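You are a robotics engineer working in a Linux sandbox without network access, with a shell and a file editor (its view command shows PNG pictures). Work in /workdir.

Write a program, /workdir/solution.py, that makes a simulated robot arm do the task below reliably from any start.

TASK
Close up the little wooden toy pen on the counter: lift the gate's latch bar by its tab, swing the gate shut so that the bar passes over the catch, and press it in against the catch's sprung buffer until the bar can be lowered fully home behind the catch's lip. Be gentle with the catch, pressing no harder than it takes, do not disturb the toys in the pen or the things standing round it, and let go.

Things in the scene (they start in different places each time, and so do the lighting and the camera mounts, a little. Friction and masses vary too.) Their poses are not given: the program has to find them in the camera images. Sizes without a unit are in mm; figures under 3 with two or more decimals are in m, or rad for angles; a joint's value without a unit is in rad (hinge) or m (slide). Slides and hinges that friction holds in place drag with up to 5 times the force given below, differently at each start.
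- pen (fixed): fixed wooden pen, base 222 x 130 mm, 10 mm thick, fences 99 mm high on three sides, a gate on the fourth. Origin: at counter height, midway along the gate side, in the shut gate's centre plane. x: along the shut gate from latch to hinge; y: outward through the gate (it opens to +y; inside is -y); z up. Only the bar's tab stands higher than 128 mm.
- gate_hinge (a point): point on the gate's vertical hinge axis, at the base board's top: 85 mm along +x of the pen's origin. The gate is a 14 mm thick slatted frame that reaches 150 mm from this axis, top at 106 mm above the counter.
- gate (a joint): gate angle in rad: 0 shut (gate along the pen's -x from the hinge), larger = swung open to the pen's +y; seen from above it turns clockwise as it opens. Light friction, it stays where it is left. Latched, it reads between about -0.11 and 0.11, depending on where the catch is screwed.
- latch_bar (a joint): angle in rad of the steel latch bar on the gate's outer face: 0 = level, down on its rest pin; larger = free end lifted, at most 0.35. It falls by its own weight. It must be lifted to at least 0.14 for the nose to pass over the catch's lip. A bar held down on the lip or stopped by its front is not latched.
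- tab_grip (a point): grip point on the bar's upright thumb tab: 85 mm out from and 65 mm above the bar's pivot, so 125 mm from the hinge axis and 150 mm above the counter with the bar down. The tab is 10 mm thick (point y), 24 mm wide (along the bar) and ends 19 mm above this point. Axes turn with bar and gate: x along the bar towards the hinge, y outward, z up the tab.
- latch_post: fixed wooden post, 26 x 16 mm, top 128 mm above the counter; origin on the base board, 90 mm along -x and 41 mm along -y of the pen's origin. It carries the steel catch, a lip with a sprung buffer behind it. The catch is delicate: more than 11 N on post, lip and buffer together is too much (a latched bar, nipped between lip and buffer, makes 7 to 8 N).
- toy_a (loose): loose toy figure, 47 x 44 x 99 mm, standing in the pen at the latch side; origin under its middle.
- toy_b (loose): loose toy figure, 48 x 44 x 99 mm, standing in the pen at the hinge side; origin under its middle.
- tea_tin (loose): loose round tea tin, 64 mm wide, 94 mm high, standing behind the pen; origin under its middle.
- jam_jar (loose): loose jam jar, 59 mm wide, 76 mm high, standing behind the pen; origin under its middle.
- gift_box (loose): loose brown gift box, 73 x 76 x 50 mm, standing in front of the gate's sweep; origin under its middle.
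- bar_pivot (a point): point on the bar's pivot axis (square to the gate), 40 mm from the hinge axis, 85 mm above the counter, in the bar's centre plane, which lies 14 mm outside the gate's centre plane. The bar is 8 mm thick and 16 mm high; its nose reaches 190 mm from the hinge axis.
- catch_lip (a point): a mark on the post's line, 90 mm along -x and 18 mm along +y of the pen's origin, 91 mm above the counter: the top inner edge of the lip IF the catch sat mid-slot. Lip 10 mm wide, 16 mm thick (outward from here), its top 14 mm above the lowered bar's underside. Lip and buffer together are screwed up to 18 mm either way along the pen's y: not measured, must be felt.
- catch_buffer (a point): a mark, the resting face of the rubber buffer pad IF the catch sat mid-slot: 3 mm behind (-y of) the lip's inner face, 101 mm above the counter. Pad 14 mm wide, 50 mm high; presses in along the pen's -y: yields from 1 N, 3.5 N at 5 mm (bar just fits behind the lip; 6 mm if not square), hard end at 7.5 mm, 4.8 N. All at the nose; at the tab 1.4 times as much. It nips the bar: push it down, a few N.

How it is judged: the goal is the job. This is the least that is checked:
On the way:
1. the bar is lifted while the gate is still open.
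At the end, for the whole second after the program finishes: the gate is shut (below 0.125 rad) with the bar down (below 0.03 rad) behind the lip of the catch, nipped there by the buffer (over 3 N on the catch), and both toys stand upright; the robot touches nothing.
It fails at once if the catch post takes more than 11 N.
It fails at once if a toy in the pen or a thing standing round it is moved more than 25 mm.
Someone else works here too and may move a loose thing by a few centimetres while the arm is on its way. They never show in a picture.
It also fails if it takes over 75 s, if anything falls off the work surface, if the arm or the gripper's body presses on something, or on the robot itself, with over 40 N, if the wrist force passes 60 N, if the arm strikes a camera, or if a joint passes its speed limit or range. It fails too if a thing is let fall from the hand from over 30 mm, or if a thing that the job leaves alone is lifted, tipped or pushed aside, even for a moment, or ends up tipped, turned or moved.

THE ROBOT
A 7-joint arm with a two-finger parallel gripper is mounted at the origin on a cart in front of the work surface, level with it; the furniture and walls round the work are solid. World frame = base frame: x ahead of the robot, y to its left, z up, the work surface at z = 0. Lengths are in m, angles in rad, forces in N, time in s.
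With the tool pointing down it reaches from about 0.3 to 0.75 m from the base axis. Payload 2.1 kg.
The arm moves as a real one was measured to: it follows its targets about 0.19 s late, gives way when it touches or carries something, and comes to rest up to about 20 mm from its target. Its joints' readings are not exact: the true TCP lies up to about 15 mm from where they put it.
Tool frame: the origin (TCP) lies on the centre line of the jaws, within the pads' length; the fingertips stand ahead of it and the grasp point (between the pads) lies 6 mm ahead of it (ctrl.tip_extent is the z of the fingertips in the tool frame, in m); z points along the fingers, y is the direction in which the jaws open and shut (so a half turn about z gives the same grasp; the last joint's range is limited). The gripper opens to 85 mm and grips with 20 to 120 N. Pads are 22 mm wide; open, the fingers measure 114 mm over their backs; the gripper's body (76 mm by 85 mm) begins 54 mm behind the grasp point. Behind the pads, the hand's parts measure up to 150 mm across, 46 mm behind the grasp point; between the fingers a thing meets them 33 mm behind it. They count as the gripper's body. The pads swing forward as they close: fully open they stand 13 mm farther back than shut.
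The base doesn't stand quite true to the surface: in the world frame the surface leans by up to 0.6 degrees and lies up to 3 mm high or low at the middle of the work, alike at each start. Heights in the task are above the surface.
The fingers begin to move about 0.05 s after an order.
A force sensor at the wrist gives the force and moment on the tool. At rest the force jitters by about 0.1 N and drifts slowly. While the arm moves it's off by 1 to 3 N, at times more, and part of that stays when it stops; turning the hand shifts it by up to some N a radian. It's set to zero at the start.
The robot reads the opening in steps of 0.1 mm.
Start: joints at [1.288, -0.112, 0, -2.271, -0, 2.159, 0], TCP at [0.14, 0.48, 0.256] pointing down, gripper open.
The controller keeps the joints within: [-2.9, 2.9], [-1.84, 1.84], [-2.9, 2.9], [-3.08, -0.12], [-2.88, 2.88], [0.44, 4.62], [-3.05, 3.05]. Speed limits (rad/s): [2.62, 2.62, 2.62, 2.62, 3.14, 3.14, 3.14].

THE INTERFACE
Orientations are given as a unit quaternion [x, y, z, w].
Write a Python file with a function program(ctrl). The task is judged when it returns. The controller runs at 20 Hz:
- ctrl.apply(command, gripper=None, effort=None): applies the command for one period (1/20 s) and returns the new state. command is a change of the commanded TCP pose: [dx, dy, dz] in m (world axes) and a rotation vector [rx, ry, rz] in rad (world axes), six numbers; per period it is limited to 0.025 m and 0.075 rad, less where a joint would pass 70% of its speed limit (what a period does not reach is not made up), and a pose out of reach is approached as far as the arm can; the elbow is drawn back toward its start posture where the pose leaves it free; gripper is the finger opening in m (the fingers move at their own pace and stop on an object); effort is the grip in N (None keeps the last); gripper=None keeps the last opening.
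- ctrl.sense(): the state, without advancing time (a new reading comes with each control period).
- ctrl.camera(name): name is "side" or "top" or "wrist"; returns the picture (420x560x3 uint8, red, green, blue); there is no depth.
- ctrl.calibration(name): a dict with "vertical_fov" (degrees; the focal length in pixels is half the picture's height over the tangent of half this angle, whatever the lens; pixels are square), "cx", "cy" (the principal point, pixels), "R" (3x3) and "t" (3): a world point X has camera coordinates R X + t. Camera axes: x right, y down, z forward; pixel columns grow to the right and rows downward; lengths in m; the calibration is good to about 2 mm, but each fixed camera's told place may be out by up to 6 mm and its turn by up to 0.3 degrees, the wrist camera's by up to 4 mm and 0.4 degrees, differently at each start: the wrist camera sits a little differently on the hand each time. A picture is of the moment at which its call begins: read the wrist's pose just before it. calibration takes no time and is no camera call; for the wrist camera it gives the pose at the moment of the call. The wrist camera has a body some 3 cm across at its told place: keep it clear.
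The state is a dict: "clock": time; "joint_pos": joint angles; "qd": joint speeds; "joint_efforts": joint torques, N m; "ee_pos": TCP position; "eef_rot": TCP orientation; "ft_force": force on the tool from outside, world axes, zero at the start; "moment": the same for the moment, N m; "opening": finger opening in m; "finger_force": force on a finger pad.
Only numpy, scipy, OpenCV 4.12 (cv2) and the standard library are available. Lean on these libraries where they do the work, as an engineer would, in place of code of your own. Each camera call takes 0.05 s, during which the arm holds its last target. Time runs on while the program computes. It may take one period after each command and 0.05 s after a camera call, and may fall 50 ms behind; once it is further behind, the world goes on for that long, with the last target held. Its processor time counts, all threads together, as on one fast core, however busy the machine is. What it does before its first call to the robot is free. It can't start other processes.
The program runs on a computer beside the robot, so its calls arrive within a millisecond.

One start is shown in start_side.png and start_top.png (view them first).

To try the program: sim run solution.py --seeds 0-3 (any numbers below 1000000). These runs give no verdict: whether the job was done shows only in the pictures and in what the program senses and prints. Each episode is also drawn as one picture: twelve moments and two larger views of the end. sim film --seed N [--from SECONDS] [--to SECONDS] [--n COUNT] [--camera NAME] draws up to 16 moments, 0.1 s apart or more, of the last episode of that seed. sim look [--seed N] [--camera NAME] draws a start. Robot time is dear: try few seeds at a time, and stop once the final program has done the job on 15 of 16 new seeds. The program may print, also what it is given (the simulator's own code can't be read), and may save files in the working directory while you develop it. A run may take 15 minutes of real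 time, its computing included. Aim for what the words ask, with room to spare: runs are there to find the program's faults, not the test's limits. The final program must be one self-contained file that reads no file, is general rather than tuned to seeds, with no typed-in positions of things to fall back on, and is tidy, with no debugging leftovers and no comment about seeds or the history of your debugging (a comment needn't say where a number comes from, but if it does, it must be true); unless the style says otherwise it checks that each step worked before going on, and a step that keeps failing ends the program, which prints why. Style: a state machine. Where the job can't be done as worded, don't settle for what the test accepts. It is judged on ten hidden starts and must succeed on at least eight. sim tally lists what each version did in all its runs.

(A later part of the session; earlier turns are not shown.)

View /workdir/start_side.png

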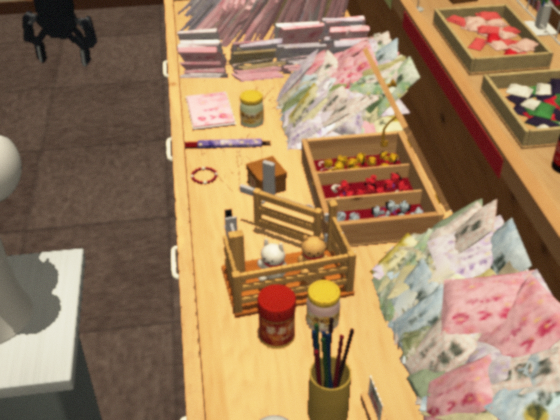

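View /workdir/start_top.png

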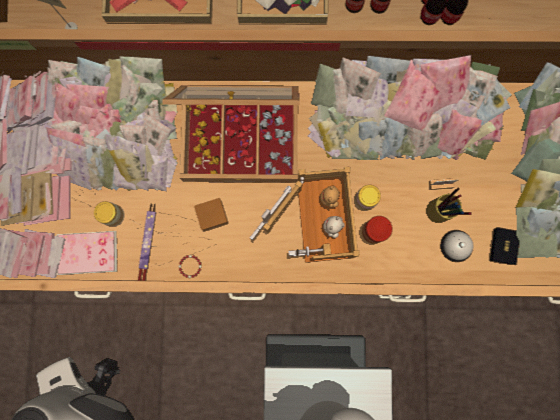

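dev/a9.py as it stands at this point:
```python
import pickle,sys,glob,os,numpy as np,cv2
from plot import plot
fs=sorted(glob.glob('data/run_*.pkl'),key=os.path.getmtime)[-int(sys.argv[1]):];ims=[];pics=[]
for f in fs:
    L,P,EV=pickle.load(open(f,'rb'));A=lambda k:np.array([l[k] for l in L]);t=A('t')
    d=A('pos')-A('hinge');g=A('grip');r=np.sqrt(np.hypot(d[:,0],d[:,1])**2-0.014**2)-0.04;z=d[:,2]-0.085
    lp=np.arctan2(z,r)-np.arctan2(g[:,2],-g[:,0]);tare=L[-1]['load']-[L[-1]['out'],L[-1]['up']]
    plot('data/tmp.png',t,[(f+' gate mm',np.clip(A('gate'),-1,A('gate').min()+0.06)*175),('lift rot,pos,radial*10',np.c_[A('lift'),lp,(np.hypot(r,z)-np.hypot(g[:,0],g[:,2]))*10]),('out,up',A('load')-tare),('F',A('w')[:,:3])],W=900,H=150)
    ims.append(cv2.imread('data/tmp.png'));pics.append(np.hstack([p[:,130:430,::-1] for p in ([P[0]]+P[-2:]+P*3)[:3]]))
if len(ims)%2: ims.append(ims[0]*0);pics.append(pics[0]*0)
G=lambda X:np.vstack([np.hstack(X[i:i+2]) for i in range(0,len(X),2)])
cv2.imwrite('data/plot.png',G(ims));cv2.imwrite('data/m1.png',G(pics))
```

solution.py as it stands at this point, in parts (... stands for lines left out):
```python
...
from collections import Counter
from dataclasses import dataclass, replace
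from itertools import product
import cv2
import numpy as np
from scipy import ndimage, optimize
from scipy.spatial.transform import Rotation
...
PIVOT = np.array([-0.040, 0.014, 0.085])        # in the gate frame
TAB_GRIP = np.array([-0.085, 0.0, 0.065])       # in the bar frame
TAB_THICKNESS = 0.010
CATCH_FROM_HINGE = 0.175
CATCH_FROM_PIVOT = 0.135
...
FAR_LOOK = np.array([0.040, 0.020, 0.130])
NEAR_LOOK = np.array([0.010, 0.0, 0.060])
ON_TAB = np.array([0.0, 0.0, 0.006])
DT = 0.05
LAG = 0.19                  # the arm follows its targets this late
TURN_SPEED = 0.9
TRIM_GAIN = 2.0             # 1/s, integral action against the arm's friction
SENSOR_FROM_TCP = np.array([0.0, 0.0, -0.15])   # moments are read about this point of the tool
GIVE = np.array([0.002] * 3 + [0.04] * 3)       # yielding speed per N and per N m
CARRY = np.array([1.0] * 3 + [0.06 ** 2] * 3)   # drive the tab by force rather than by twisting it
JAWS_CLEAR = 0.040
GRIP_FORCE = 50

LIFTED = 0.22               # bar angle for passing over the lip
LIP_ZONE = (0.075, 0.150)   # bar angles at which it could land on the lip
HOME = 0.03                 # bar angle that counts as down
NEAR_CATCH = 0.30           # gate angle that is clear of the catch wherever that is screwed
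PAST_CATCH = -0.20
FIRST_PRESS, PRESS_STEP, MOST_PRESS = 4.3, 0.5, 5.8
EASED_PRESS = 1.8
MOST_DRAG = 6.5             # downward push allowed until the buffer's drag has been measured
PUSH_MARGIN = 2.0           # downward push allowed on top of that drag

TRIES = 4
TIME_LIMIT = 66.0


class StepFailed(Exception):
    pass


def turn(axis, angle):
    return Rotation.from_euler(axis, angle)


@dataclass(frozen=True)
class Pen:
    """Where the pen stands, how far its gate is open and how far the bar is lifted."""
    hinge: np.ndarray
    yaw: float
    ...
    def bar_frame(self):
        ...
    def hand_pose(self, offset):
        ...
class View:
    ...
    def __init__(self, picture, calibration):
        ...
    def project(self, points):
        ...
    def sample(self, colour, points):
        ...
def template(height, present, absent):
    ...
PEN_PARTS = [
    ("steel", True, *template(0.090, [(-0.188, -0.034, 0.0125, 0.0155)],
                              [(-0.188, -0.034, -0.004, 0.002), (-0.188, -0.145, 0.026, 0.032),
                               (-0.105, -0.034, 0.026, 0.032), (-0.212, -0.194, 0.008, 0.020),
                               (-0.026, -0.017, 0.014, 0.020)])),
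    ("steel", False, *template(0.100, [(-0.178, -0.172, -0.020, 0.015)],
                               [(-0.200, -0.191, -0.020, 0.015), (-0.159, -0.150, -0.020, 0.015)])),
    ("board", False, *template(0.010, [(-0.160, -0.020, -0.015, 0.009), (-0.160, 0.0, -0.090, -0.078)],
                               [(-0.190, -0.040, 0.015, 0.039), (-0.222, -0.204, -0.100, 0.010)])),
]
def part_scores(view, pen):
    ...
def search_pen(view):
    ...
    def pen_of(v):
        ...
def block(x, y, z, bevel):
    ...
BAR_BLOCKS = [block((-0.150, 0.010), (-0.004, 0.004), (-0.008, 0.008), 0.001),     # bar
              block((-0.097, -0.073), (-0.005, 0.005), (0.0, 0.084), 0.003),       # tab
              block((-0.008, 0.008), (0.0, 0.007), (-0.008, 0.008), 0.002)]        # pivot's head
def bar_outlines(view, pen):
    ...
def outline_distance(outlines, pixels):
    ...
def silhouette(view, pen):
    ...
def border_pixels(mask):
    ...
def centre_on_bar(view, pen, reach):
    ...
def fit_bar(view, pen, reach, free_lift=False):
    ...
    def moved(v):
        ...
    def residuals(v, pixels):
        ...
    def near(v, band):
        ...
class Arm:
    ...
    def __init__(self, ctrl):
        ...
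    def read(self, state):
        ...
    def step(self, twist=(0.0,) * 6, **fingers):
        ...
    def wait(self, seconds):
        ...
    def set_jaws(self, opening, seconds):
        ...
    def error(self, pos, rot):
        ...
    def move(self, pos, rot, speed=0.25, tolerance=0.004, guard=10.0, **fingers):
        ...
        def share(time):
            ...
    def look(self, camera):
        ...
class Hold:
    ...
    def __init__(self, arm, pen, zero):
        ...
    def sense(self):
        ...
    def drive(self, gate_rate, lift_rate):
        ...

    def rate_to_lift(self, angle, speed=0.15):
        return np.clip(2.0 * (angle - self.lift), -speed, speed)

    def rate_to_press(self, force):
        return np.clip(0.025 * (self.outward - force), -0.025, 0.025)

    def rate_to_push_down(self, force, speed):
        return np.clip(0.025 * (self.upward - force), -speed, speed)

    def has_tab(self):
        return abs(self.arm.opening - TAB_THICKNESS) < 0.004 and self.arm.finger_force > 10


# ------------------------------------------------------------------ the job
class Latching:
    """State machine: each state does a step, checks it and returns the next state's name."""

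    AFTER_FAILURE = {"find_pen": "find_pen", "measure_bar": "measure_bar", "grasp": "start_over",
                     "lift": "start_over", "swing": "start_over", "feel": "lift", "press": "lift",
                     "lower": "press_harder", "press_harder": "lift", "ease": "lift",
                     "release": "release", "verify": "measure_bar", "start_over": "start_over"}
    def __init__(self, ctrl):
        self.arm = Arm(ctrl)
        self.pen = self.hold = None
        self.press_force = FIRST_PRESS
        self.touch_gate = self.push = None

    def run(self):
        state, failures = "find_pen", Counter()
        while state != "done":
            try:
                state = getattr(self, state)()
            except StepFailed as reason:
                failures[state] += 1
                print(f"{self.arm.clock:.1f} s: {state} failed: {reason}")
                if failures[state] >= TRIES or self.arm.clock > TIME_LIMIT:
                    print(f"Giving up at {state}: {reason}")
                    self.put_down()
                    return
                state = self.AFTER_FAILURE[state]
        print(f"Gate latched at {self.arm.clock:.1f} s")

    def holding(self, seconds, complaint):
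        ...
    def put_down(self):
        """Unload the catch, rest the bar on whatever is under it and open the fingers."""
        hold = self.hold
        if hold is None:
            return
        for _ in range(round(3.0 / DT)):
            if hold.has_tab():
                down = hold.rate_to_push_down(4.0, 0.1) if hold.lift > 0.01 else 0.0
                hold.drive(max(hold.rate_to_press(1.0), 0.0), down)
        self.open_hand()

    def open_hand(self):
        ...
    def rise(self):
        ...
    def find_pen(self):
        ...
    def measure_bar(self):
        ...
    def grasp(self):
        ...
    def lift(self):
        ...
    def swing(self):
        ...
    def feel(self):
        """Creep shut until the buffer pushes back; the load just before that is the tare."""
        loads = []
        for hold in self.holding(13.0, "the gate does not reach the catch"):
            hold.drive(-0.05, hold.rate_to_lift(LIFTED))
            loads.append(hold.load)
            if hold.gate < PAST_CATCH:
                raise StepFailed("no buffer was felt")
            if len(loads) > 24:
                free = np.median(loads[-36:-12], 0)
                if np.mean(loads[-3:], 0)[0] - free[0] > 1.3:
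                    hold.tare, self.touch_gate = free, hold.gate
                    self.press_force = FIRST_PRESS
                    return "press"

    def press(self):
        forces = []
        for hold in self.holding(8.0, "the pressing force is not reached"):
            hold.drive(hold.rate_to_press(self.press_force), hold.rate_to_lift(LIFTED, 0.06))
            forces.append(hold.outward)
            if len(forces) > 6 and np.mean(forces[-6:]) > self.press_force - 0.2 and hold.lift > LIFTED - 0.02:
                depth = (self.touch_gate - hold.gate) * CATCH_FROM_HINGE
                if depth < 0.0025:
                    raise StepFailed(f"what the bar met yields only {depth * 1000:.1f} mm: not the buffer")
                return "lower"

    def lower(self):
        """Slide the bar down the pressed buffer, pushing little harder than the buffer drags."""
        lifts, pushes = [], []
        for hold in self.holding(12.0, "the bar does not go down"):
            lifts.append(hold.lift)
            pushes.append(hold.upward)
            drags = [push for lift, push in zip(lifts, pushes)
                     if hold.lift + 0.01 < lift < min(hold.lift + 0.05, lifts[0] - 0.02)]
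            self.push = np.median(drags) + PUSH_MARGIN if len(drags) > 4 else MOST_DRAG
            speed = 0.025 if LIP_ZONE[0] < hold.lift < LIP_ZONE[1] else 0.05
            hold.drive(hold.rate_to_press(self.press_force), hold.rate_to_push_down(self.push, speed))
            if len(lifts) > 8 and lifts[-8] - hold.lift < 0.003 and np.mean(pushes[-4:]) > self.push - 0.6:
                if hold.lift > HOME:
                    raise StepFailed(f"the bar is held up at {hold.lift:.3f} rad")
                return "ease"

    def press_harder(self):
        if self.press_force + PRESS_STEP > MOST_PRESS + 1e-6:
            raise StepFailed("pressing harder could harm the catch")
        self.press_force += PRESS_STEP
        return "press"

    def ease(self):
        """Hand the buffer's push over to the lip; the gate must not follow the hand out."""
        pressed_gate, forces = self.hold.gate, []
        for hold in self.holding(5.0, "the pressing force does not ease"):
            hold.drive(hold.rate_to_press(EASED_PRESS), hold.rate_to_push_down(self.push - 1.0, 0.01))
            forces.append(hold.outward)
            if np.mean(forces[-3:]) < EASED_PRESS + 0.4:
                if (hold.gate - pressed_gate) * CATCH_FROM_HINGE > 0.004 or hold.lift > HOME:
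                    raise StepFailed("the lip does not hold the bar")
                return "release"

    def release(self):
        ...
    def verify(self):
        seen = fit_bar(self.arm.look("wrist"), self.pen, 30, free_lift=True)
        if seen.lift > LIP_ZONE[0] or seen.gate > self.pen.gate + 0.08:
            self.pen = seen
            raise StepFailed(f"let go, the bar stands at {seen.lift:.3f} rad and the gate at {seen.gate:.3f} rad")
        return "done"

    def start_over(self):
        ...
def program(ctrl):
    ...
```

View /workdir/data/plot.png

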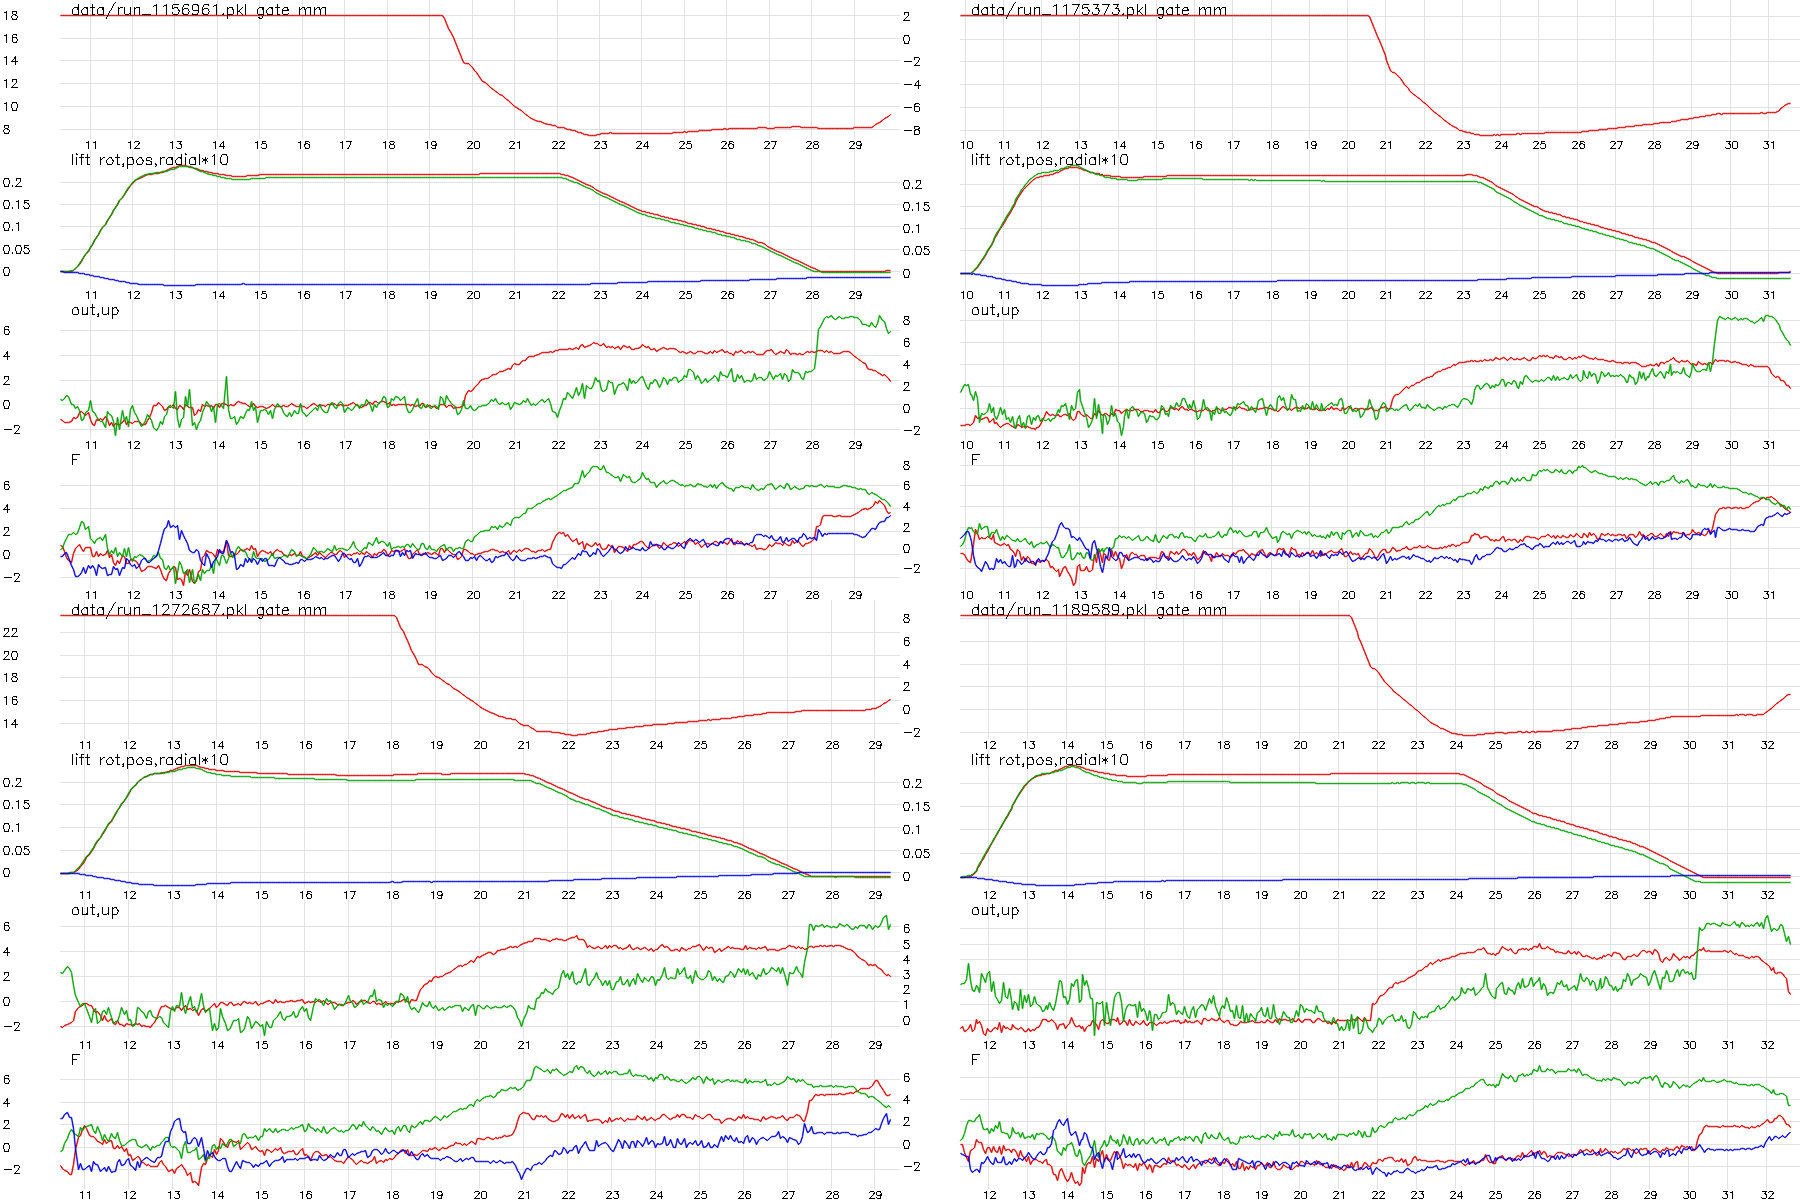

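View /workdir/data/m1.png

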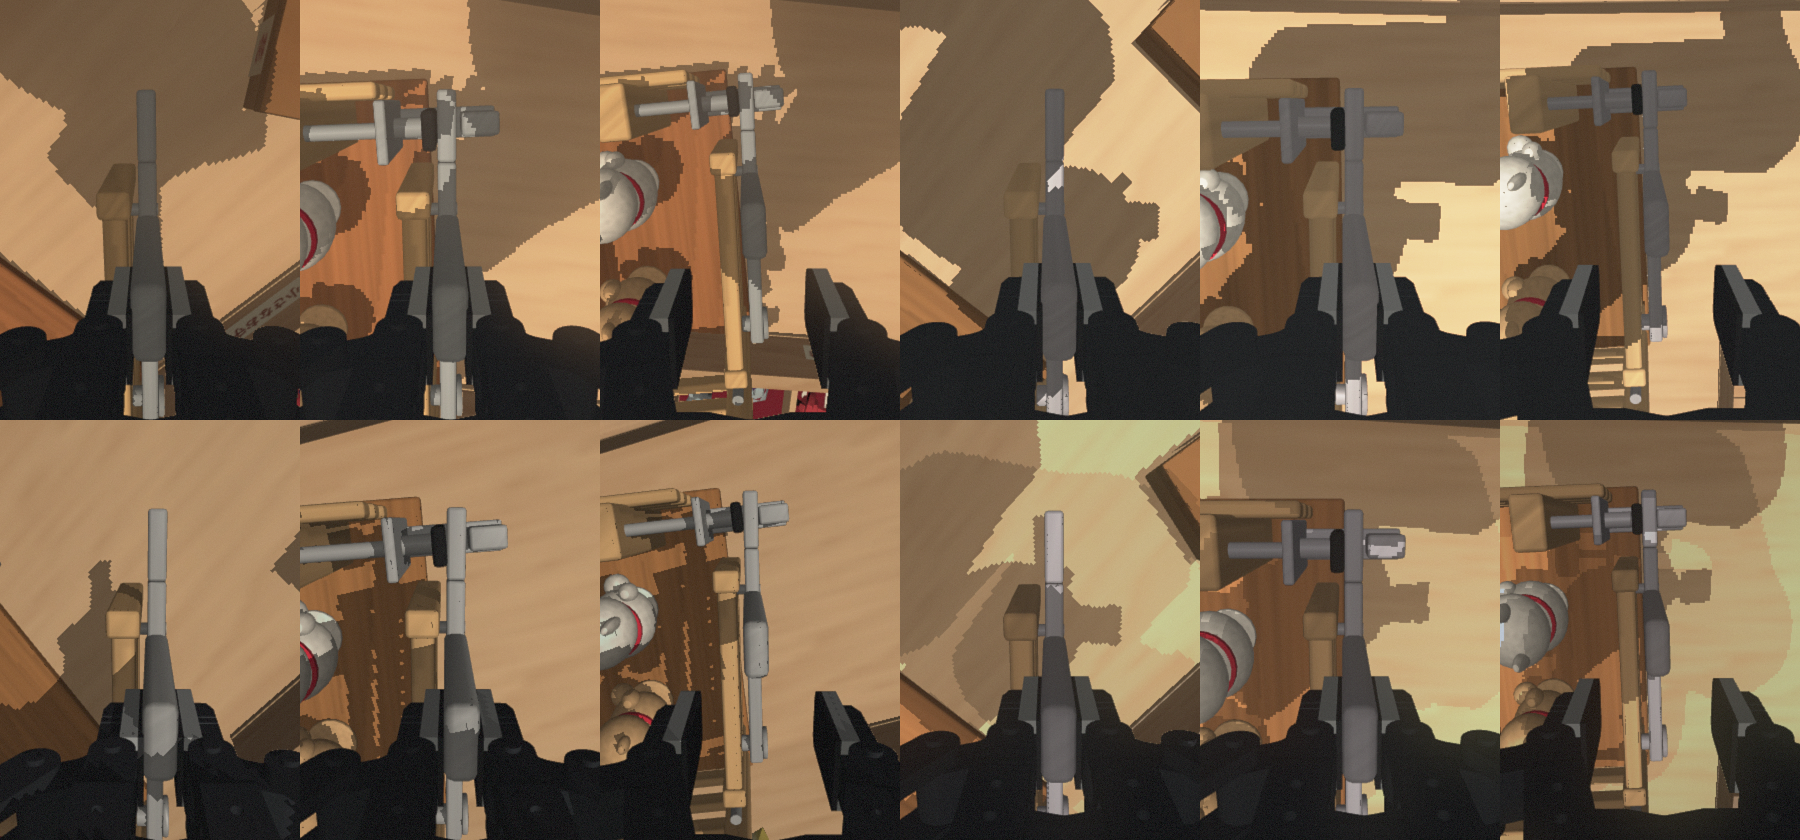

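```bash
cd /workdir; python3 - <<'E'
s=open('solution.py').read()
def rep(a,b):
    global s
    assert s.count(a)==1,a
    s=s.replace(a,b)
rep('''LIP_ZONE = (0.075, 0.150)   # bar angles at which it could land on the lip
''','''ABOVE_LIP = 0.15            # below this bar angle it could land on the lip
ON_LIP = 0.06               # a bar seen higher than this is not latched
''')
rep('''FIRST_PRESS, PRESS_STEP, MOST_PRESS = 4.3, 0.5, 5.8
''','''FIRST_PRESS = 4.2           # compresses the buffer by about 6 mm
PRESS_STEP = 0.5            # added each time the bar lands on the lip
PRESS_SURGE = 0.6           # the press grows by about this much when the arm starts to lower
''')
rep('''class StepFailed(Exception):
    pass
''','''class StepFailed(Exception):
    """A step's check failed; `resume` may name a state other than the usual one to go on with."""

    def __init__(self, reason, resume=None):
        super().__init__(reason)
        self.resume = resume
''')
rep('''np.clip(0.025 * (self.outward - force), -0.025, 0.025)''','''np.clip(0.03 * (self.outward - force), -0.02, 0.03)''')
rep('''                     "lower": "press_harder", "press_harder": "lift", "ease": "lift",
                     "release": "release", "verify": "measure_bar", "start_over": "start_over"}''',
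'''                     "lower": "press", "ease": "lift", "release": "release", "verify": "verify",
                     "start_over": "start_over"}''')
rep("state = self.AFTER_FAILURE[state]","state = reason.resume or self.AFTER_FAILURE[state]")
rep('''                    self.press_force = FIRST_PRESS
                    return''','''                    return''')
rep('''        forces = []
        for hold in self.holding(8.0, "the pressing force is not reached"):
            hold.drive(hold.rate_to_press(self.press_force), hold.rate_to_lift(LIFTED, 0.06))
            forces.append(hold.outward)
            if len(forces) > 6 and np.mean(forces[-6:]) > self.press_force - 0.2 and hold.lift > LIFTED - 0.02:
                depth = (self.touch_gate - hold.gate) * CATCH_FROM_HINGE
                if depth < 0.0025:''','''        """Press in, with the bar lifted, and check that what it presses on yields like the buffer."""
        wanted, forces = self.press_force - PRESS_SURGE, []
        for hold in self.holding(8.0, "the pressing force is not reached"):
            hold.drive(hold.rate_to_press(wanted), hold.rate_to_lift(LIFTED, 0.06))
            forces.append(hold.outward)
            if len(forces) > 12 and np.mean(forces[-12:]) > wanted - 0.2 and hold.lift > LIFTED - 0.02:
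                depth = (self.touch_gate - hold.gate) * CATCH_FROM_HINGE
                if depth < 0.002:''')
rep('''            speed = 0.025 if LIP_ZONE[0] < hold.lift < LIP_ZONE[1] else 0.05
            hold.drive(hold.rate_to_press(self.press_force), hold.rate_to_push_down(self.push, speed))
''','''            speed = 0.025 if hold.lift < ABOVE_LIP else 0.04
            press = self.press_force - np.interp(hold.lift, [ABOVE_LIP, LIFTED], [0.0, PRESS_SURGE])
            hold.drive(hold.rate_to_press(press), hold.rate_to_push_down(self.push, speed))
''')
rep('self.holding(12.0, "the bar does not go down")','self.holding(14.0, "the bar does not go down")')
rep('''                if hold.lift > HOME:
                    raise''','''                if hold.lift > HOME:
                    self.press_force += PRESS_STEP
                    raise''')
a=s.index("    def press_harder");b=s.index("    def ease")
s=s[:a]+s[b:]
rep('''        if seen.lift > LIP_ZONE[0] or seen.gate > self.pen.gate + 0.08:
            self.pen = seen
            raise StepFailed(f"let go, the bar stands at {seen.lift:.3f} rad and the gate at {seen.gate:.3f} rad")''',
'''        if seen.lift > ON_LIP or seen.gate > self.pen.gate + 0.08:
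            self.pen = seen
            raise StepFailed(f"the bar was left at {seen.lift:.3f} rad, the gate at {seen.gate:.3f} rad",
                             resume="measure_bar")''')
open('solution.py','w').write(s)
E
cat solution.py dev/wrap.py > dev/t.py; sim run dev/t.py --seeds 5-6 | grep -v drawn; sed 's/^FIRST_PRESS = 4.2/FIRST_PRESS = 2.9/' dev/t.py > dev/t2.py;  sim run dev/t2.py --seeds 2-3| grep -v drawn; python3 dev/a9.py 4
```

View /workdir/data/plot.png

```text
seed 5: ran (35.93 s, 1.03 s of it while the program computed)
  peaks (forces smoothed over 0.04 s; joint_speed as a share of its limit): {'wrist_N': 6.41, 'joint_speed': 0.22}
  printed:
      fit [ 0.6167  0.0065 -0.005 ] 0.79 0.0 freelift 
      fit [0.6176 0.0097 0.0039] 0.782 0.0 freelift 
      feel: t 20.4 gate 0.084 (14.7mm) lift 0.220 out 2.6 up -1.1 tare [ 1.1 -1. ]
      press: t 21.9 gate 0.064 (11.2mm) lift 0.220 out 3.7 up 0.3 tare [ 1.1 -1. ]
      lower: t 30.2 gate 0.067 (11.7mm) lift 0.002 out 4.2 up 5.5 tare [ 1.1 -1. ]
      ease: t 31.3 gate 0.072 (12.6mm) lift 0.002 out 2.2 up 4.4 tare [ 1.1 -1. ]
      fit [0.6148 0.0088 0.004 ] 0.069 -0.014 freelift 
    Gate latched at 34.6 s
    tag 1183488 max out 4.6 up 5.9
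seed 6: ran (38.04 s, 0.99 s of it while the program computed)
  peaks (forces smoothed over 0.04 s; joint_speed as a share of its limit): {'wrist_N': 7.31, 'joint_speed': 0.21}
  printed:
      fit [0.6184 0.0118 0.0064] 0.795 0.0 freelift 
      fit [0.6201 0.0135 0.009 ] 0.788 0.0 freelift 
      feel: t 21.9 gate 0.035 (6.2mm) lift 0.220 out 2.8 up -0.9 tare [ 1.3 -1.3]
      press: t 23.7 gate 0.012 (2.2mm) lift 0.220 out 3.7 up 0.0 tare [ 1.3 -1.3]
      lower: t 32.4 gate 0.018 (3.1mm) lift -0.001 out 4.3 up 6.5 tare [ 1.3 -1.3]
      ease: t 33.4 gate 0.022 (3.8mm) lift -0.002 out 1.9 up 3.8 tare [ 1.3 -1.3]
      fit [0.6182 0.0153 0.0084] -0.006 -0.015 freelift 
    Gate latched at 36.7 s
    tag 891593 max out 4.7 up 6.6
2 run
seed 2: ran (55.84 s, 1.04 s of it while the program computed)
  peaks (forces smoothed over 0.04 s; joint_speed as a share of its limit): {'wrist_N': 7.46, 'joint_speed': 0.21}
  printed:
      fit [ 0.6104 -0.006   0.0076] 0.613 0.0 freelift 
      fit [ 0.6119 -0.0053  0.0047] 0.607 0.0 freelift 
      feel: t 18.8 gate 0.108 (18.9mm) lift 0.220 out 2.5 up -1.1 tare [ 1.1 -0.8]
      press: t 19.5 gate 0.101 (17.7mm) lift 0.220 out 2.4 up -0.5 tare [ 1.1 -0.8]
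    19.5 s: press failed: what the bar met yields only 1.3 mm: not the buffer
      feel: t 27.2 gate 0.108 (18.9mm) lift 0.221 out 1.4 up -0.8 tare [ 1.  -1.9]
      press: t 27.9 gate 0.100 (17.5mm) lift 0.221 out 2.4 up 0.7 tare [ 1.  -1.9]
    27.9 s: press failed: what the bar met yields only 1.3 mm: not the buffer
      feel: t 31.0 gate 0.300 (52.5mm) lift 0.219 out -0.2 up -0.0 tare [-0.6 -1.5]
      press: t 39.0 gate 0.174 (30.5mm) lift 0.220 out 1.8 up -0.0 tare [-0.6 -1.5]
    39.0 s: press failed: the pressing force is not reached
      feel: t 42.2 gate 0.296 (51.7mm) lift 0.219 out 1.6 up -0.4 tare [-0.5 -1. ]
      press: t 50.2 gate 0.157 (27.5mm) lift 0.219 out 1.6 up -0.1 tare [-0.5 -1. ]
    50.2 s: press failed: the pressing force is not reached
    Giving up at press: the pressing force is not reached
    tag 1272687 max out 2.4 up 6.7
seed 3: ran (61.57 s, 0.97 s of it while the program computed)
  peaks (forces smoothed over 0.04 s; joint_speed as a share of its limit): {'wrist_N': 6.88, 'joint_speed': 0.21}
  printed:
      fit [0.6034 0.0019 0.0081] 0.784 0.0 freelift 
      fit [0.605  0.0031 0.0074] 0.779 0.0 freelift 
      feel: t 21.4 gate -0.020 (-3.4mm) lift 0.221 out 2.5 up -1.2 tare [ 1.  -1.2]
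      press: t 22.1 gate -0.028 (-4.9mm) lift 0.221 out 2.3 up 0.2 tare [ 1.  -1.2]
    22.1 s: press failed: what the bar met yields only 1.5 mm: not the buffer
      feel: t 26.0 gate 0.280 (49.0mm) lift 0.222 out -0.1 up -0.3 tare [-0.5 -1.2]
      press: t 34.0 gate 0.128 (22.4mm) lift 0.220 out 1.5 up 0.5 tare [-0.5 -1.2]
    34.0 s: press failed: the pressing force is not reached
      feel: t 37.2 gate 0.289 (50.6mm) lift 0.220 out 1.4 up -0.2 tare [-0.4 -0.8]
      press: t 45.2 gate 0.139 (24.3mm) lift 0.220 out 1.4 up 0.1 tare [-0.4 -0.8]
    45.2 s: press failed: the pressing force is not reached
      feel: t 55.1 gate -0.019 (-3.4mm) lift 0.220 out 3.0 up 0.3 tare [ 1.  -0.8]
      press: t 55.9 gate -0.028 (-4.8mm) lift 0.220 out 2.4 up 0.5 tare [ 1.  -0.8]
    55.9 s: press failed: what the bar met yields only 1.4 mm: not the buffer
    Giving up at press: what the bar met yields only 1.4 mm: not the buffer
    tag 1175373 max out 2.9 up 6.5
2 run
```

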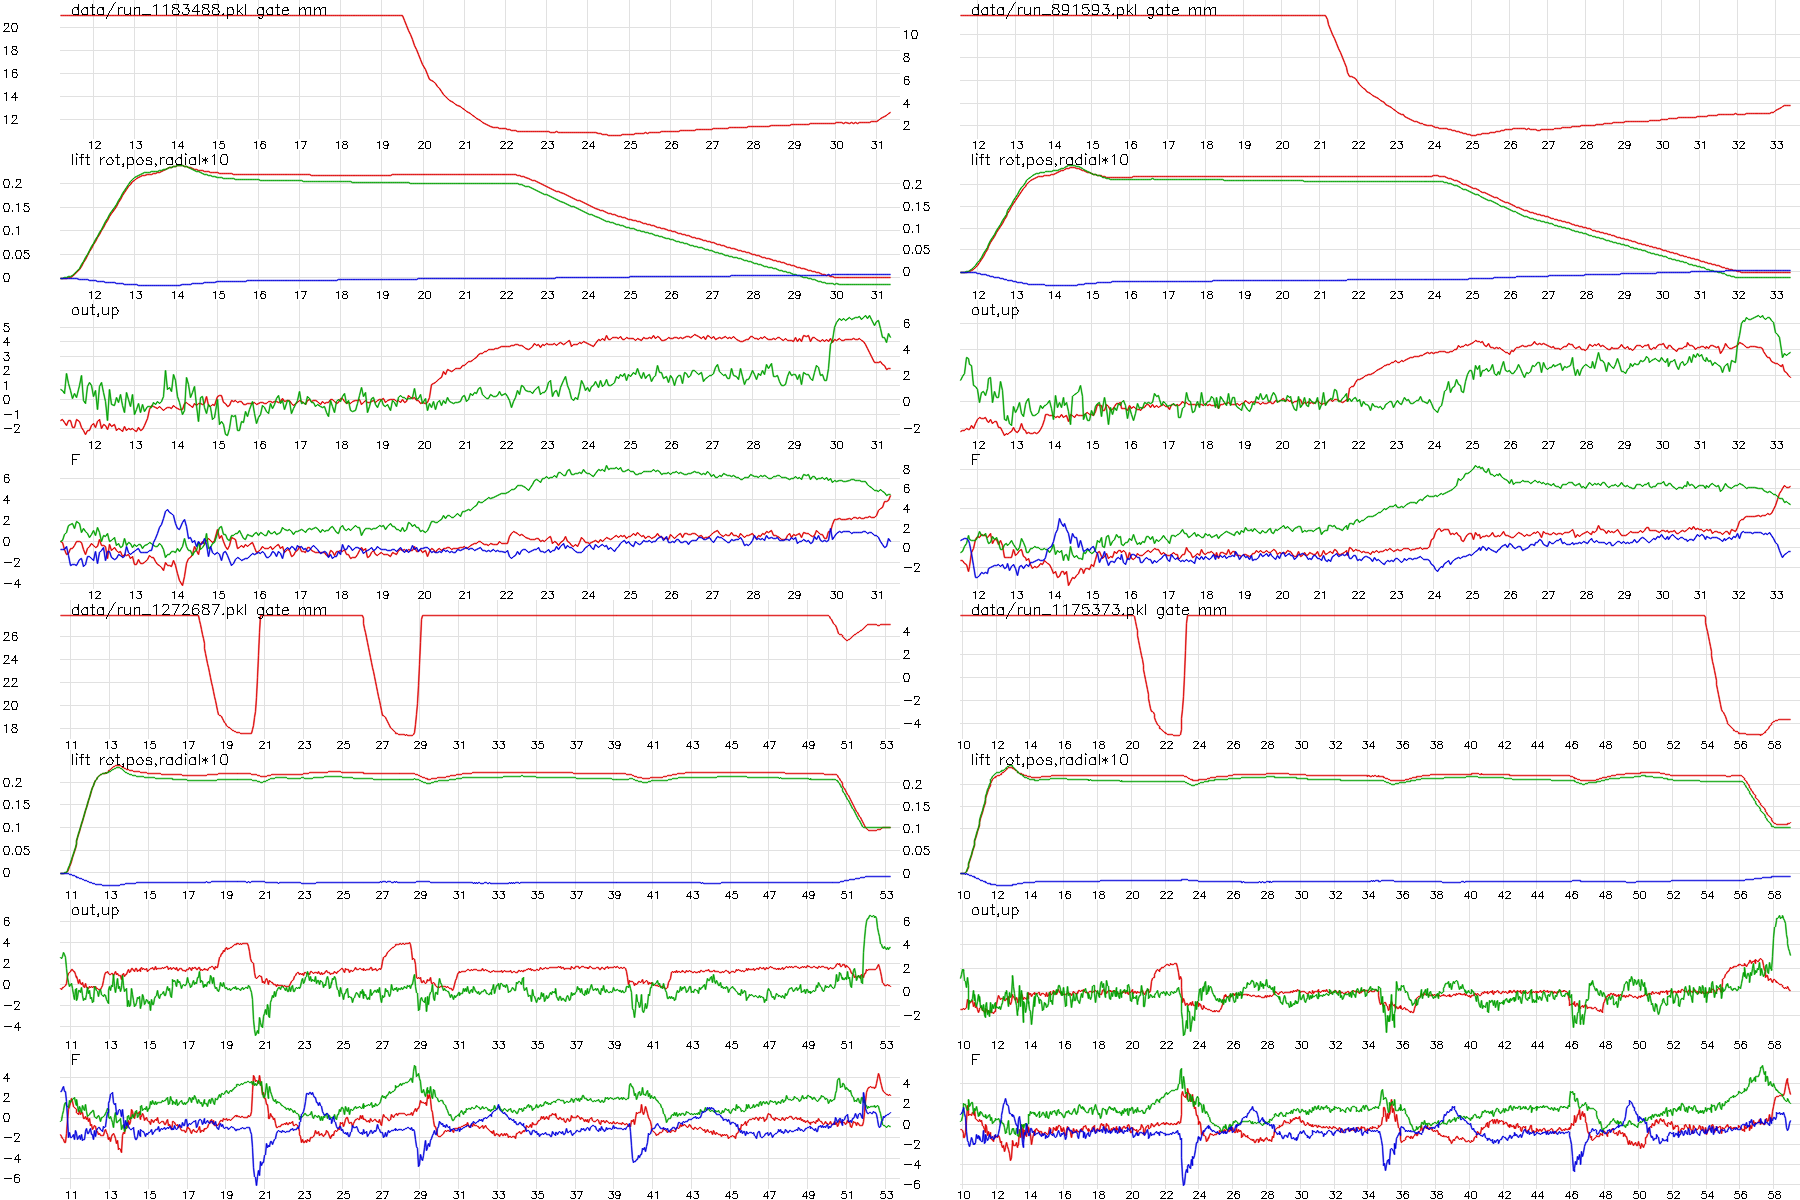

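```bash
cd /workdir; python3 - <<'E'
s=open('solution.py').read()
def rep(a,b):
    global s
    assert s.count(a)==1,a
    s=s.replace(a,b)
rep('''            loads.append(hold.load)
''','''            if hold.gate < NEAR_CATCH - 0.03:       # by now the hinge's friction acts one way only
                loads.append(hold.load)
''')
rep('self.holding(13.0, "the gate does not reach','self.holding(14.0, "the gate does not reach')
rep('''                if depth < 0.002:''','''                if depth < 0.4 * (wanted - TOUCH) / BUFFER_STIFFNESS:''')
rep("free[0] > 1.3:","free[0] > TOUCH:")
rep('''FIRST_PRESS = 4.2 ''','''BUFFER_STIFFNESS = 500.0    # N/m
TOUCH = 1.3                 # rise in force that tells the buffer has been met
FIRST_PRESS = 4.2 ''')
rep('''            speed = 0.025 if hold.lift < ABOVE_LIP else 0.04
            press = self.press_force - np.interp(hold.lift, [ABOVE_LIP, LIFTED], [0.0, PRESS_SURGE])
            hold.drive(hold.rate_to_press(press), hold.rate_to_push_down(self.push, speed))
''','''            press = self.press_force - np.interp(hold.lift, [ABOVE_LIP, LIFTED], [0.0, PRESS_SURGE])
            hold.drive(hold.rate_to_press(press), hold.rate_to_push_down(self.push))
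''')
rep('''    def rate_to_push_down(self, force, speed):
        return''','''    def rate_to_push_down(self, force):
        """Lowers the bar with at most this force, slowest at the height of the lip."""
        speed = np.interp(self.lift, [ON_LIP, 0.09, 0.125, ABOVE_LIP], [0.03, 0.018, 0.018, 0.04])
        return''')
rep("hold.rate_to_push_down(self.push - 1.0, 0.01))","np.clip(hold.rate_to_push_down(self.push - 1.0), -0.01, 0.01))")
rep("lifts[-8] - hold.lift < 0.003","lifts[-8] - hold.lift < 0.002")
rep('''        for _ in range(round(3.0 / DT)):
            if hold.has_tab():
                down = hold.rate_to_push_down(4.0, 0.1) if hold.lift > 0.01 else 0.0
                hold.drive(max(hold.rate_to_press(1.0), 0.0), down)
''','''        for _ in range(round(8.0 / DT)):
            resting = hold.lift < 0.01 or hold.upward > 3.0
            if not hold.has_tab() or (resting and hold.outward < EASED_PRESS):
                break
            hold.drive(max(hold.rate_to_press(1.0), 0.0), 0.0 if resting else hold.rate_to_push_down(4.0))
''')
rep("TIME_LIMIT = 66.0","TIME_LIMIT = 68.0")
open('solution.py','w').write(s)
E
cat solution.py dev/wrap.py > dev/t.py; sed 's/^FIRST_PRESS = 4.2/FIRST_PRESS = 3.1/' dev/t.py > dev/t2.py;  sim run dev/t2.py --seeds 2| grep -v drawn
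python3 - <<'E'
s=open('/workdir/dev/t.py').read()
s+='''
_pp=Latching.press; _n1=[0]
def _press(s):
    r=_pp(s); _n1[0]+=1
    if _n1[0]==1: raise StepFailed("injected")
    return r
Latching.press=_press
_ll=Latching.lift; _n2=[0]
def _lift(s):
    r=_ll(s); _n2[0]+=1
    if _n2[0]==1: raise StepFailed("injected")
    return r
Latching.lift=_lift
'''
open('/workdir/dev/t3.py','w').write(s)
E
sim run dev/t3.py --seeds 5 | grep -v drawn; python3 dev/a9.py 2
```

View /workdir/data/plot.png

```text
seed 2: ran (49.34 s, 1.04 s of it while the program computed)
  peaks (forces smoothed over 0.04 s; joint_speed as a share of its limit): {'wrist_N': 7.55, 'joint_speed': 0.21}
  printed:
      fit [ 0.6104 -0.006   0.0076] 0.613 0.0 freelift 
      fit [ 0.6119 -0.0053  0.0047] 0.607 0.0 freelift 
      feel: t 18.8 gate 0.108 (18.9mm) lift 0.220 out 2.5 up -1.1 tare [ 1.1 -0.8]
      press: t 19.7 gate 0.099 (17.3mm) lift 0.220 out 2.5 up -0.7 tare [ 1.1 -0.8]
      lower: t 24.3 gate 0.097 (17.0mm) lift 0.108 out 3.2 up 4.2 tare [ 1.1 -0.8]
    24.3 s: lower failed: the bar is held up at 0.108 rad
      press: t 26.8 gate 0.090 (15.7mm) lift 0.200 out 2.9 up -2.3 tare [ 1.1 -0.8]
      lower: t 31.6 gate 0.091 (15.9mm) lift 0.108 out 3.7 up 3.9 tare [ 1.1 -0.8]
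    31.6 s: lower failed: the bar is held up at 0.108 rad
      press: t 34.0 gate 0.083 (14.6mm) lift 0.200 out 3.7 up -2.3 tare [ 1.1 -0.8]
      lower: t 43.5 gate 0.089 (15.6mm) lift -0.005 out 4.2 up 5.9 tare [ 1.1 -0.8]
      ease: t 44.7 gate 0.092 (16.1mm) lift -0.005 out 2.0 up 4.4 tare [ 1.1 -0.8]
      fit [ 0.6116 -0.0028  0.0049] 0.065 -0.017 freelift 
    Gate latched at 48.0 s
    tag 1272687 max out 4.4 up 6.0
1 run
seed 5: ran (65.43 s, 1.03 s of it while the program computed)
  peaks (forces smoothed over 0.04 s; joint_speed as a share of its limit): {'wrist_N': 7.33, 'joint_speed': 0.23}
  printed:
      fit [ 0.6167  0.0065 -0.005 ] 0.79 0.0 freelift 
      fit [0.6176 0.0097 0.0039] 0.782 0.0 freelift 
    13.0 s: lift failed: injected
      fit [ 0.6167  0.0063 -0.0047] 0.808 0.0 freelift 
      fit [0.6177 0.0098 0.0012] 0.8 0.0 freelift 
      feel: t 40.4 gate 0.080 (14.1mm) lift 0.221 out 2.6 up -1.6 tare [ 1.1 -1.4]
      press: t 41.8 gate 0.062 (10.8mm) lift 0.221 out 3.6 up 0.6 tare [ 1.1 -1.4]
    41.8 s: press failed: injected
      feel: t 49.8 gate 0.081 (14.2mm) lift 0.220 out 1.5 up -0.3 tare [ 1.  -1.8]
      press: t 51.3 gate 0.062 (10.9mm) lift 0.220 out 3.6 up 0.9 tare [ 1.  -1.8]
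      lower: t 59.6 gate 0.066 (11.6mm) lift 0.002 out 4.3 up 6.6 tare [ 1.  -1.8]
      ease: t 60.8 gate 0.071 (12.5mm) lift 0.002 out 1.7 up 4.8 tare [ 1.  -1.8]
      fit [0.615  0.009  0.0037] 0.068 -0.014 freelift 
    Gate latched at 64.1 s
    tag 1183488 max out 4.5 up 6.9
1 run
```

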